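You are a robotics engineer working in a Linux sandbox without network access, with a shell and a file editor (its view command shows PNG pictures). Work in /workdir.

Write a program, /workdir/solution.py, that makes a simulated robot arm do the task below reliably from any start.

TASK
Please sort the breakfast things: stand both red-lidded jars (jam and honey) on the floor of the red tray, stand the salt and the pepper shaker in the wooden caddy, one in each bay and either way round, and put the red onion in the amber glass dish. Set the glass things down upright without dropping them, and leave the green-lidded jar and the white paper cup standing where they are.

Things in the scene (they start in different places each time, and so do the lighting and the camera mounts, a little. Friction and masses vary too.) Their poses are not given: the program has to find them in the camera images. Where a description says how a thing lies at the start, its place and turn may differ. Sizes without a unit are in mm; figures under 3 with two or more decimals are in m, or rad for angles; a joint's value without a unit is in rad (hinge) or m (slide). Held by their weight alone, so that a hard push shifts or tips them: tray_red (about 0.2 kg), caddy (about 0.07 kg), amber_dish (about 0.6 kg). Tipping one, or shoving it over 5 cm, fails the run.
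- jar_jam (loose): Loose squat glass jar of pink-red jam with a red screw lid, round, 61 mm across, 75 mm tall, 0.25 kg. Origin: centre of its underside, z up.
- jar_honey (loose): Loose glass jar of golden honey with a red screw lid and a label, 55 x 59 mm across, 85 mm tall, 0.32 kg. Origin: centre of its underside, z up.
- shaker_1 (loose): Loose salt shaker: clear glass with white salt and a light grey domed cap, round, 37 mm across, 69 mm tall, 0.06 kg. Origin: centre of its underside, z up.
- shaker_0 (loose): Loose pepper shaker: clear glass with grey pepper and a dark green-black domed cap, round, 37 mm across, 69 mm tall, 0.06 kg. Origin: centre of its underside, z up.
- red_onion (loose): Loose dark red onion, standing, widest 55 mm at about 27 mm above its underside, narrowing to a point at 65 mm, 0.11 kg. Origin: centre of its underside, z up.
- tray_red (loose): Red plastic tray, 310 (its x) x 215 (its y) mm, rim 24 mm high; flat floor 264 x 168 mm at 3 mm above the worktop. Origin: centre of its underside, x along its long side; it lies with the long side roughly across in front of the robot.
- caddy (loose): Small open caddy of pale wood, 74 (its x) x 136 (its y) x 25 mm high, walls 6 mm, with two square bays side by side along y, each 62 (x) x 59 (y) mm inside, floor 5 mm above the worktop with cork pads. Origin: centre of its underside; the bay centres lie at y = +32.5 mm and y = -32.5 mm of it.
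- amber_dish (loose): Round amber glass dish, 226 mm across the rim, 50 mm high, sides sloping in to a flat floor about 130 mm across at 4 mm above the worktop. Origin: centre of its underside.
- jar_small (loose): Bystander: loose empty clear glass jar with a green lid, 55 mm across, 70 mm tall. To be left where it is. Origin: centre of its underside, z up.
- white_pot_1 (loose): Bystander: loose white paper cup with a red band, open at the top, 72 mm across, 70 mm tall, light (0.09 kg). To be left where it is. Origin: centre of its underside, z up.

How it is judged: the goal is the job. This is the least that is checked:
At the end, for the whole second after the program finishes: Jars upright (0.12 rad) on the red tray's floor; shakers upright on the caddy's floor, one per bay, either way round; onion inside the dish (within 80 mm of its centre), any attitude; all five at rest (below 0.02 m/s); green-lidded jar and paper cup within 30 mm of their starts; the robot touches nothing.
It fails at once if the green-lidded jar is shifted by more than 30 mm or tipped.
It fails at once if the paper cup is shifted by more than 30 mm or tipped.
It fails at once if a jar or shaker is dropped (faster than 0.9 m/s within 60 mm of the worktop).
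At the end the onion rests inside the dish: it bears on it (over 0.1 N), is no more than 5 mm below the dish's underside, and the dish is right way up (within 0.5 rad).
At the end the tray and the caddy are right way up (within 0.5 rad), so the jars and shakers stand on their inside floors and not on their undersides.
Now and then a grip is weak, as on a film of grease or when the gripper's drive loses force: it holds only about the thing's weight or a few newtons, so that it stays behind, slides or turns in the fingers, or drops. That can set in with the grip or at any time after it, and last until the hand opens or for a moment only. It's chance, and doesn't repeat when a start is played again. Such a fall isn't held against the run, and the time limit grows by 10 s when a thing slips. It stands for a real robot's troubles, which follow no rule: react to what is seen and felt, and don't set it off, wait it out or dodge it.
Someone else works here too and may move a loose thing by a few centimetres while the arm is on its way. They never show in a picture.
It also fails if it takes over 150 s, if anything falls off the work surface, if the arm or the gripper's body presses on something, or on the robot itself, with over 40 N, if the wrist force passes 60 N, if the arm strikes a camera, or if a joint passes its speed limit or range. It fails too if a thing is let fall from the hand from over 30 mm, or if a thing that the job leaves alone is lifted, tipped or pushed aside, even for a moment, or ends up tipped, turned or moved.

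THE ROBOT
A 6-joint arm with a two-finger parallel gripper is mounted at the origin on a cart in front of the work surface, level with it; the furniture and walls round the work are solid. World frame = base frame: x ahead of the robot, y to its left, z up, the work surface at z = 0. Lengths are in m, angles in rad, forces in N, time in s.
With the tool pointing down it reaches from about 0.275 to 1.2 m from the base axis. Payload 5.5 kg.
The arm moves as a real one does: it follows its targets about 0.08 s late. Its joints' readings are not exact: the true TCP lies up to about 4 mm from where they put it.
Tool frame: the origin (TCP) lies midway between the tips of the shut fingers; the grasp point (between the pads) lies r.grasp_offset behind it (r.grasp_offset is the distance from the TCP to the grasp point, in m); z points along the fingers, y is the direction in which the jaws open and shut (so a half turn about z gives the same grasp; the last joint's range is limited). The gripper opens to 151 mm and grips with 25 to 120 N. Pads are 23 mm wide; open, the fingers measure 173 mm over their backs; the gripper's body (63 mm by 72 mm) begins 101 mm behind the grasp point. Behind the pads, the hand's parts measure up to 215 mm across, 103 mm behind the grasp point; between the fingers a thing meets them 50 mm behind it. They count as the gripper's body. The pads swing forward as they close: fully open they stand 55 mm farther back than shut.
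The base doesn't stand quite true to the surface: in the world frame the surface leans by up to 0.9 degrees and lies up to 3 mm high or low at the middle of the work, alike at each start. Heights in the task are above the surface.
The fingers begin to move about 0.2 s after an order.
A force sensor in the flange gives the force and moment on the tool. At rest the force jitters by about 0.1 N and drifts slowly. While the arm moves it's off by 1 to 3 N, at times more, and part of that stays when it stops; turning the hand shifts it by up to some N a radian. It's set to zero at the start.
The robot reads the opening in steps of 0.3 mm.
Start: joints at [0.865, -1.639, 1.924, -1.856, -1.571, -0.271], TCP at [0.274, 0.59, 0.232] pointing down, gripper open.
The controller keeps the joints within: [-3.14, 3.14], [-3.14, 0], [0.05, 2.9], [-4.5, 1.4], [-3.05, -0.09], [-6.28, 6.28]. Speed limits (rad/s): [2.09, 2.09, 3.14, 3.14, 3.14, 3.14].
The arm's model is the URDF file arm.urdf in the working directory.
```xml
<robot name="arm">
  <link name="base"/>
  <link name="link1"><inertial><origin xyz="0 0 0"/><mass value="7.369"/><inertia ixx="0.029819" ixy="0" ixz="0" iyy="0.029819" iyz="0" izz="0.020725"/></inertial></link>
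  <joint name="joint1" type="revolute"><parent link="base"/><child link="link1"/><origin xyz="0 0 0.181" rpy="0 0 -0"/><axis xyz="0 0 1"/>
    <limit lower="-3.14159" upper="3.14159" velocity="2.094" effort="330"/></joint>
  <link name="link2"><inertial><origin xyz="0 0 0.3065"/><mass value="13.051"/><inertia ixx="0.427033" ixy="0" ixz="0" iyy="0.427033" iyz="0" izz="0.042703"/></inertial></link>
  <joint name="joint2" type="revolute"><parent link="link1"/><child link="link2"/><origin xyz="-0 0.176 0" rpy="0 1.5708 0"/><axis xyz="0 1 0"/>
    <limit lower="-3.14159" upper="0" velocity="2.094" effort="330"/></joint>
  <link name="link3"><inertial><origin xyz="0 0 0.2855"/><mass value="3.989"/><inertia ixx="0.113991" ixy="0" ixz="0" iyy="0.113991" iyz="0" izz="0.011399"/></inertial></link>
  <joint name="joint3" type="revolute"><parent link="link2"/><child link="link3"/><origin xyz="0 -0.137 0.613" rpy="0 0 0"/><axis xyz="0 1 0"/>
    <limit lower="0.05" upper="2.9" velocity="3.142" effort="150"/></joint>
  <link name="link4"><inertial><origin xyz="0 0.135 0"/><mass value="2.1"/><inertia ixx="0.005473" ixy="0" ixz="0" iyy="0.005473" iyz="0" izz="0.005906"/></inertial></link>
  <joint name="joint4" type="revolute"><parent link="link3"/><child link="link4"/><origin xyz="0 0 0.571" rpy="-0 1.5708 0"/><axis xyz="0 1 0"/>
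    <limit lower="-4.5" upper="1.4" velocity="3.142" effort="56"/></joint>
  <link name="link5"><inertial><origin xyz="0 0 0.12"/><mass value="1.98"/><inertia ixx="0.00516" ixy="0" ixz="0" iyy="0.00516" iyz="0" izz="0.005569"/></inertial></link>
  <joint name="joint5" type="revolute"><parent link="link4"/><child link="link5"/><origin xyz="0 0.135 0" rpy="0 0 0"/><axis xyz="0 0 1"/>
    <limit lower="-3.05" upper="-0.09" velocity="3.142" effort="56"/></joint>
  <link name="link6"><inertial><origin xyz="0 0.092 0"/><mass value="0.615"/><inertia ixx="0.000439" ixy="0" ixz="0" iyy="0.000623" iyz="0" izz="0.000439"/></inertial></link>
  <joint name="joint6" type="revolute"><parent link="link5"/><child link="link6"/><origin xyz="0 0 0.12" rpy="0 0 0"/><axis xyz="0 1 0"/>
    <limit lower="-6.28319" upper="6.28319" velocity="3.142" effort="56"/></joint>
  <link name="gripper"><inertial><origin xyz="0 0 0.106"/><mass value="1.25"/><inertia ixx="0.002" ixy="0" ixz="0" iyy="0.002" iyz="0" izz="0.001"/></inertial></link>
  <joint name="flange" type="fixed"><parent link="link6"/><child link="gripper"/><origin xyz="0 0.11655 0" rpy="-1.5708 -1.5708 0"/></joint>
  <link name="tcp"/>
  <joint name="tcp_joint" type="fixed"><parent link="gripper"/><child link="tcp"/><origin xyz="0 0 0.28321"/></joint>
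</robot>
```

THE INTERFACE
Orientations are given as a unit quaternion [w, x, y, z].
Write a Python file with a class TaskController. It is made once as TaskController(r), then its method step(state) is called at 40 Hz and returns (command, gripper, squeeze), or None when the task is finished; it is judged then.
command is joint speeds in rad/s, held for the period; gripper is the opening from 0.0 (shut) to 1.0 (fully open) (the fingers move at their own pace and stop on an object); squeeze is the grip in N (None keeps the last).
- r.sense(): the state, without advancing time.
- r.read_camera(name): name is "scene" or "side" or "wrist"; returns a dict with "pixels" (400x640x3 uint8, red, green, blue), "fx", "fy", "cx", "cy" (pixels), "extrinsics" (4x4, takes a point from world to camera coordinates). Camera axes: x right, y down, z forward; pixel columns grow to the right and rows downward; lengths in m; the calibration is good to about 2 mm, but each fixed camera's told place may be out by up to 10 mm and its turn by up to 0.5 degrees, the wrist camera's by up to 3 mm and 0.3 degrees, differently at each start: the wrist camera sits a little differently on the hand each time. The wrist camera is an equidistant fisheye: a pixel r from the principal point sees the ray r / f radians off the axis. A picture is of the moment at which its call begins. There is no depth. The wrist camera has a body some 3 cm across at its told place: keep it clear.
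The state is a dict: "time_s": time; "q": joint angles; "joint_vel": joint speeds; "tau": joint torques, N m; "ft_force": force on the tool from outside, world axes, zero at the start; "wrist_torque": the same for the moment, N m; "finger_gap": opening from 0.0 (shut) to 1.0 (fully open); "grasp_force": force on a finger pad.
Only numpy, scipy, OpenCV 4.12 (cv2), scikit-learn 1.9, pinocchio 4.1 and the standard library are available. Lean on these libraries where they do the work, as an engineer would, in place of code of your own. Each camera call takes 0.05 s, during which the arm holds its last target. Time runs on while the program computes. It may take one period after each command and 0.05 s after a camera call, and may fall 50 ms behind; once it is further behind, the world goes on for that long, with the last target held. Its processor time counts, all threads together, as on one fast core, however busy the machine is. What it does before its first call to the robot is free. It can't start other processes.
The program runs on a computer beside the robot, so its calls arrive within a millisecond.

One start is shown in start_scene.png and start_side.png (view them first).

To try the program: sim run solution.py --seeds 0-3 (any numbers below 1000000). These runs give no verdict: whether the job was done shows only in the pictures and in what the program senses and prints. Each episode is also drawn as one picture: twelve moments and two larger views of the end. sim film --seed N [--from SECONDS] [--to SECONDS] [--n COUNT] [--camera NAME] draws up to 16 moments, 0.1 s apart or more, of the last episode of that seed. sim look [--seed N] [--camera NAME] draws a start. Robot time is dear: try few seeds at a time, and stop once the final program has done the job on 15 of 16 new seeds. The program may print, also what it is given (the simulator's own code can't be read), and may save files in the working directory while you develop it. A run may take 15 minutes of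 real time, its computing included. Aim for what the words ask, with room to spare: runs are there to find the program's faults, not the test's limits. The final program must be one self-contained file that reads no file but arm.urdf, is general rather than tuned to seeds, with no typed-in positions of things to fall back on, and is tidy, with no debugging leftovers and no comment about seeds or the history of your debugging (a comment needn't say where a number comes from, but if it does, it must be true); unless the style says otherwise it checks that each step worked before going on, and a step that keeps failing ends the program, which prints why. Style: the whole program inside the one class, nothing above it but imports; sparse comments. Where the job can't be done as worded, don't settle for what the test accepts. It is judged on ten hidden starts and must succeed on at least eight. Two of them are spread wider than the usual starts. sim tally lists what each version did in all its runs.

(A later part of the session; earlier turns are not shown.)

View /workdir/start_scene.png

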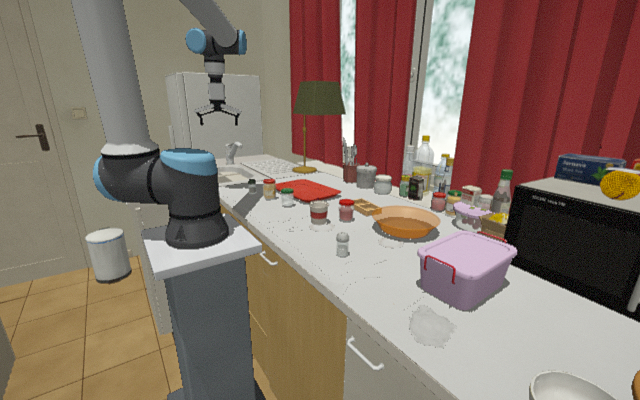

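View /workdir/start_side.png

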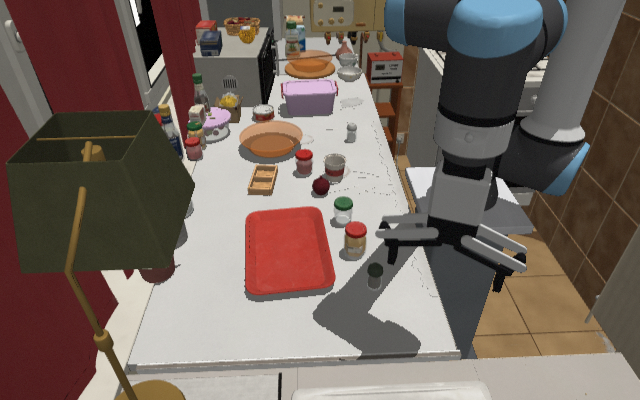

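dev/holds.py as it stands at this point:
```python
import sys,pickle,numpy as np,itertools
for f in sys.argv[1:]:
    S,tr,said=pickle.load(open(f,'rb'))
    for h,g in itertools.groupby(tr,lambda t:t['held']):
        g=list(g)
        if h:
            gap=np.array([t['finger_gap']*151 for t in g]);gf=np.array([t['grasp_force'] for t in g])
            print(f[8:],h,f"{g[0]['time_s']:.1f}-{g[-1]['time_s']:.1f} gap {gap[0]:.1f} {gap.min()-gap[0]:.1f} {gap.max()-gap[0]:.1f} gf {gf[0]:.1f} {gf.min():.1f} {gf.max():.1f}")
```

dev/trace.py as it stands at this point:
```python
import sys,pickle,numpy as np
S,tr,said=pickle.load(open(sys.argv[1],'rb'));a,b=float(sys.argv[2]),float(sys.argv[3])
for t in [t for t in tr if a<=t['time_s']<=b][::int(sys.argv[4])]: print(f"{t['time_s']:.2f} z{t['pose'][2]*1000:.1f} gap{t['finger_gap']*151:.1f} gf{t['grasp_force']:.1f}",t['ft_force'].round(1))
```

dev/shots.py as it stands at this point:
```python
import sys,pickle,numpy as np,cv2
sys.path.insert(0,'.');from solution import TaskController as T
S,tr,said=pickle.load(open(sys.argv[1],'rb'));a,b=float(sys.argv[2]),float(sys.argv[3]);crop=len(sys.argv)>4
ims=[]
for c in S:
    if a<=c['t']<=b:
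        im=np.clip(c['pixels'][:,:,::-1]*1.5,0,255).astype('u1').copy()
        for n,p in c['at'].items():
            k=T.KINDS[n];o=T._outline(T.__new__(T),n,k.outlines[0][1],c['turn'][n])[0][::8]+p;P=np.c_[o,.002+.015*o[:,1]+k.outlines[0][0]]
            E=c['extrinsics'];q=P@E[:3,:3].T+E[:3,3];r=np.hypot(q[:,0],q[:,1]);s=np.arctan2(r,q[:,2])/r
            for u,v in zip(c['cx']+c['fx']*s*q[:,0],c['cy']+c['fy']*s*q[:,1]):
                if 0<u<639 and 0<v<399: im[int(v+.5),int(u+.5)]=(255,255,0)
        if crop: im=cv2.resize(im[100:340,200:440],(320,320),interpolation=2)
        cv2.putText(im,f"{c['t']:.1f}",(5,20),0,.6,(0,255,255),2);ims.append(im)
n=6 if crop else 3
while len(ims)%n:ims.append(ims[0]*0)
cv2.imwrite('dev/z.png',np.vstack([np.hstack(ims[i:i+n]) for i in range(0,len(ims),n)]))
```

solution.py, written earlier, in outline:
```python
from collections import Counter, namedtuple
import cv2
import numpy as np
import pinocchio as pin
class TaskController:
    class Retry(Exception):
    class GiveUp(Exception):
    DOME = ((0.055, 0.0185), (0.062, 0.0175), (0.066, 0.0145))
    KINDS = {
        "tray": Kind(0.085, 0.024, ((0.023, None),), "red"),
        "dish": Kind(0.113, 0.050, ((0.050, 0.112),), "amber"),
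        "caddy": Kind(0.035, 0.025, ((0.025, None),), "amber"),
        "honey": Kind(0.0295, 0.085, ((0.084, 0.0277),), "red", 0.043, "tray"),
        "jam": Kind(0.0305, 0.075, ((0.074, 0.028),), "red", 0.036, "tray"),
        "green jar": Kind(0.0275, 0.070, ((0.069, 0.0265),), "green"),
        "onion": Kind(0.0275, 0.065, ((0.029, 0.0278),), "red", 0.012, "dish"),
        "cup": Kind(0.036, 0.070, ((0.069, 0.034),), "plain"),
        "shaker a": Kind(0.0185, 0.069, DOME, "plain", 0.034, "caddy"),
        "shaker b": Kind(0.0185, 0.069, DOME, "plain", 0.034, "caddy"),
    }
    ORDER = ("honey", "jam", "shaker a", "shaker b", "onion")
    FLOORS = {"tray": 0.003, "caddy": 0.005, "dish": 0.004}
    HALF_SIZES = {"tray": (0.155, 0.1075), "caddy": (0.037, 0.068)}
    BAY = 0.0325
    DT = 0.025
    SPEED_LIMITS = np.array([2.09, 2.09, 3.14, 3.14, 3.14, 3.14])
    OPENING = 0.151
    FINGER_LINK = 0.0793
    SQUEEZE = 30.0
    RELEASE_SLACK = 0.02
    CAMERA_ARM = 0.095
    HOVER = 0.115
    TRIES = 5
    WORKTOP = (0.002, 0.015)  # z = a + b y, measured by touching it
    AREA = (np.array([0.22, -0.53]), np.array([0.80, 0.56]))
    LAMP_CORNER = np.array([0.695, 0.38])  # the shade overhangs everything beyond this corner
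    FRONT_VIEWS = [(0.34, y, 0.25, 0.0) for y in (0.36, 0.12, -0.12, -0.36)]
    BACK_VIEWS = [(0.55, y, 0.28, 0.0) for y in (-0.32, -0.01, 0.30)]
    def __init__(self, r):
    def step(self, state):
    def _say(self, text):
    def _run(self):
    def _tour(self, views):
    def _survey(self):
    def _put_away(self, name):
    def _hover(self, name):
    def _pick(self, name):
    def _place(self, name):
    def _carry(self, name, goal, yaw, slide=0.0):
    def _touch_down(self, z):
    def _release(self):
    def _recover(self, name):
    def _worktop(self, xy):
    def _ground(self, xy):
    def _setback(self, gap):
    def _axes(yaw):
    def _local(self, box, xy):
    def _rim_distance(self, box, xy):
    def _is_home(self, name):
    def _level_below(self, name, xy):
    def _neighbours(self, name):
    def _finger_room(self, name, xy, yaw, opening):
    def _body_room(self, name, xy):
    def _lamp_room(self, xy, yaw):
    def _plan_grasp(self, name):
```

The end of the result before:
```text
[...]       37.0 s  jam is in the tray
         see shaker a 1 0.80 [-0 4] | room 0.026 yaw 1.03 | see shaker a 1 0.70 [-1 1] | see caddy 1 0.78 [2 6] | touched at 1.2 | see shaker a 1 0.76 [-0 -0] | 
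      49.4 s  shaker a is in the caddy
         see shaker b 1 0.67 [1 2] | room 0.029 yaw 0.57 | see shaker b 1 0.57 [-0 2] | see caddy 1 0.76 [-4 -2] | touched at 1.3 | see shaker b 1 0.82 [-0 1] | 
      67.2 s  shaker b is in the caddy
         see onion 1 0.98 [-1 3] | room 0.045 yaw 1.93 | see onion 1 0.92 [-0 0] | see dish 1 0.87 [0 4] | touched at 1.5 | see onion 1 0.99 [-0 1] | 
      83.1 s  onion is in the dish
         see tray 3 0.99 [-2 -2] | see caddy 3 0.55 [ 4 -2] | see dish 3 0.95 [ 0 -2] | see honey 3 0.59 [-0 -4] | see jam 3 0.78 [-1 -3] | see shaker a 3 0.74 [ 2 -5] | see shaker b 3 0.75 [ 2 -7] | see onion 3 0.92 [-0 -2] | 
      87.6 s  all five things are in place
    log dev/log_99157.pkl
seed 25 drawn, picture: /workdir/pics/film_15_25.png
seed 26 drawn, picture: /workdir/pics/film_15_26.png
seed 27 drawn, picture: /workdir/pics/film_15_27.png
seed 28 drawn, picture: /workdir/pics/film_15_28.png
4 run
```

```bash
cd /workdir; cat > dev/final.py <<'E'
import sys,pickle,numpy as np,cv2
sys.path.insert(0,'.');from solution import TaskController as T
rows=[]
for f in sys.argv[1:]:
    S,tr,said=pickle.load(open(f,'rb'));c=T(None);c._balance(S[0]['pixels']);at=S[-1]['at'];row=[]
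    for box,h in(('tray',.17),('caddy',.09),('dish',.13)):
        s=min(S[-3:],key=lambda s:np.linalg.norm(s['eye'][:2]-at[box]));x,y=np.meshgrid(np.linspace(h,-h,260)+at[box][0],np.linspace(h,-h,260)+at[box][1],indexing='ij')
        row.append(np.clip(c._sample(s,x,y,x*0+.01)[0][...,::-1]*220,0,255).astype('u1'))
    row=np.hstack(row);cv2.putText(row,f[8:-4],(5,20),0,.6,(255,0,0),2);rows.append(row)
if len(rows)%2:rows.append(rows[0]*0)
cv2.imwrite('dev/e.png',np.vstack([np.hstack(rows[i:i+2]) for i in range(0,len(rows),2)]))
E
python3 dev/final.py dev/log_*; python3 dev/holds.py dev/log_208.pkl;  python3 dev/trace.py dev/log_208.pkl 34.3 35.4 2; python3 dev/shots.py dev/log_195.pkl 0 10
```

View /workdir/dev/e.png

```text
208.pkl honey 15.5-21.7 gap 56.7 0.0 0.0 gf 31.2 31.1 32.7
208.pkl jam 27.6-35.3 gap 54.8 0.0 0.0 gf 31.2 31.1 36.1
208.pkl shaker a 51.5-60.7 gap 34.9 0.0 0.0 gf 29.8 29.8 30.9
208.pkl shaker b 65.8-72.5 gap 34.9 0.0 0.0 gf 30.0 29.8 31.0
208.pkl onion 79.8-87.5 gap 52.1 -0.3 0.0 gf 29.2 29.2 32.3
34.32 z58.2 gap54.8 gf35.9 [ 0.1 -0.4 -3.2]
34.37 z57.2 gap54.8 gf35.9 [-0.1  0.1 -2.7]
34.42 z56.2 gap54.8 gf35.9 [ 0.1 -0.  -3.1]
34.47 z55.3 gap54.8 gf35.9 [-0.1  0.3 -2.4]
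34.52 z54.3 gap54.8 gf35.9 [ 0.1 -0.3 -2.8]
34.57 z53.3 gap54.8 gf35.9 [-0.2 -0.4 -3. ]
34.62 z52.3 gap54.8 gf35.9 [-0.5  0.1 -2.7]
34.67 z51.3 gap54.8 gf35.9 [-0.7 -0.1 -3.1]
34.72 z50.3 gap54.8 gf35.9 [-0.3  0.4 -2.3]
34.77 z49.3 gap54.8 gf35.9 [ 0.2 -0.3 -2.2]
34.82 z48.3 gap54.8 gf35.9 [ 0.1 -0.5 -2.5]
34.87 z47.3 gap54.8 gf35.9 [-0.5  0.1 -2.8]
34.92 z46.3 gap54.8 gf35.9 [-0.2  0.4 -2.6]
34.97 z45.3 gap54.8 gf35.9 [-0.4  0.2 -3.1]
35.02 z44.3 gap54.8 gf35.9 [-0.1 -0.4 -3.5]
35.07 z43.3 gap54.8 gf35.9 [-0.3  0.  -3.2]
35.12 z42.3 gap54.8 gf35.9 [-0.1 -0.5 -2.8]
35.17 z41.4 gap54.8 gf35.9 [-0.3 -0.2 -2.8]
35.22 z41.1 gap54.8 gf35.9 [-0.1 -0.3 -3.2]
35.27 z41.0 gap54.8 gf35.9 [-0.7 -0.3 -3.3]
35.32 z41.5 gap54.8 gf36.0 [ 0.1  0.1 -0.1]
35.37 z41.5 gap54.8 gf35.9 [-0.4 -0.2 -3.1]
```

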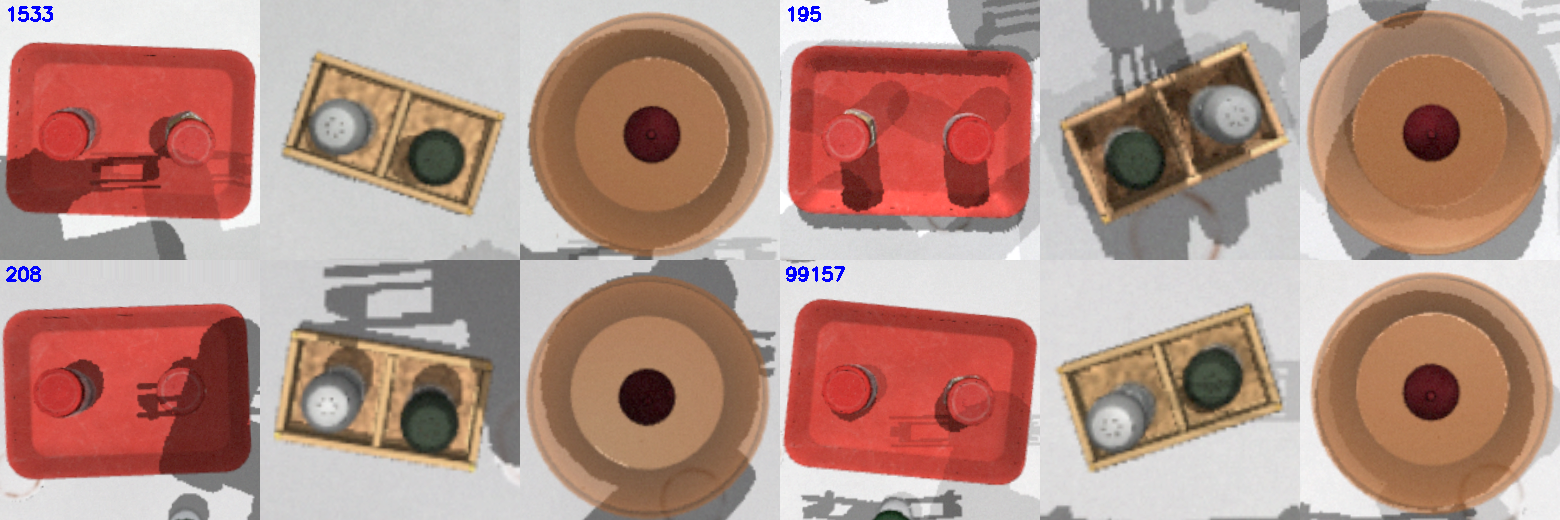

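```bash
cd /workdir; cat > dev/off3.py <<'E'
import sys,pickle,glob,numpy as np
np.set_printoptions(precision=3,suppress=True)
sys.path.insert(0,'.');from solution import TaskController as T
for f in sorted(glob.glob('dev/log_*')+glob.glob('dev/old/log_*')):
    S,tr,said=pickle.load(open(f,'rb'));c=T(None);c._balance(S[0]['pixels']);c._find_all(S[:7]);o=[]
    for n in('cup','shaker b'):
        cells,sc,_=c._match(n,S[:7],*c.AREA,.002);sc*=c._free(n,cells)*np.all([c._rim_distance(b,cells)>.005 for b in c.FLOORS],0);d=np.linalg.norm(cells-c.at[n],axis=2)
        o.append(f"{n} {sc.max():.2f}/{sc[d>.05].max():.2f}{cells[d>.05][sc[d>.05].argmax()]}")
    print(f,*o)
    for t,x in said:
        if 'high' in x:
            s=[s for s in S if s['t']<=t+.01][-1];print('   high',s['held'],s['pose'],{n:(p.round(3),round(float(np.linalg.norm(p-s['pose'][:2])),3)) for n,p in s['at'].items()})
E
python3 dev/off3.py
```

```text
dev/log_1533.pkl cup 0.76/0.48[ 0.636 -0.53 ] shaker b 0.72/0.43[0.28  0.444]
   high jam [ 0.467  0.106  0.047 -0.039] {'tray': (array([0.571, 0.339]), 0.255), 'dish': (array([ 0.646, -0.005]), 0.211), 'caddy': (array([ 0.628, -0.275]), 0.414), 'honey': (array([0.568, 0.268]), 0.191), 'jam': (array([0.467, 0.107]), 0.001), 'green jar': (array([0.392, 0.117]), 0.076), 'onion': (array([0.394, 0.284]), 0.192), 'cup': (array([ 0.491, -0.076]), 0.184), 'shaker a': (array([ 0.415, -0.118]), 0.23), 'shaker b': (array([ 0.397, -0.401]), 0.512)}
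dev/log_195.pkl cup 0.77/0.51[ 0.642 -0.522] shaker b 0.53/0.44[ 0.768 -0.066]
   high jam [ 0.362  0.376  0.052 -0.764] {'tray': (array([ 0.589, -0.317]), 0.729), 'dish': (array([ 0.627, -0.009]), 0.467), 'caddy': (array([0.61 , 0.231]), 0.287), 'honey': (array([ 0.591, -0.247]), 0.663), 'jam': (array([0.362, 0.377]), 0.001), 'green jar': (array([0.452, 0.067]), 0.322), 'onion': (array([ 0.361, -0.329]), 0.705), 'cup': (array([0.405, 0.195]), 0.186), 'shaker a': (array([ 0.351, -0.245]), 0.621), 'shaker b': (array([ 0.489, -0.089]), 0.482)}
   high shaker b [ 0.487 -0.088  0.046  0.169] {'tray': (array([ 0.589, -0.317]), 0.251), 'dish': (array([ 0.627, -0.009]), 0.161), 'caddy': (array([0.612, 0.231]), 0.343), 'honey': (array([ 0.591, -0.247]), 0.19), 'jam': (array([ 0.586, -0.387]), 0.315), 'green jar': (array([0.452, 0.067]), 0.159), 'onion': (array([ 0.361, -0.329]), 0.272), 'cup': (array([0.405, 0.195]), 0.295), 'shaker a': (array([0.599, 0.259]), 0.365), 'shaker b': (array([ 0.488, -0.088]), 0.001)}
dev/log_208.pkl cup 0.77/0.57[ 0.634 -0.53 ] shaker b 0.67/0.34[ 0.416 -0.432]
dev/log_99157.pkl cup 0.69/0.52[ 0.648 -0.524] shaker b 0.73/0.36[0.792 0.16 ]
dev/old/log_1502.pkl cup 0.82/0.54[ 0.636 -0.53 ] shaker b 0.63/0.34[0.744 0.558]
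dev/old/log_694.pkl cup 0.81/0.51[ 0.636 -0.53 ] shaker b 0.64/0.41[0.758 0.314]
dev/old/log_965.pkl cup 0.76/0.54[ 0.64  -0.528] shaker b 0.60/0.40[ 0.74  -0.478]
dev/old/log_99571.pkl cup 0.74/0.51[ 0.648 -0.522] shaker b 0.75/0.43[0.79  0.156]
dev/old/log_99700.pkl cup 0.73/0.56[ 0.636 -0.53 ] shaker b 0.51/0.37[ 0.744 -0.516]
```

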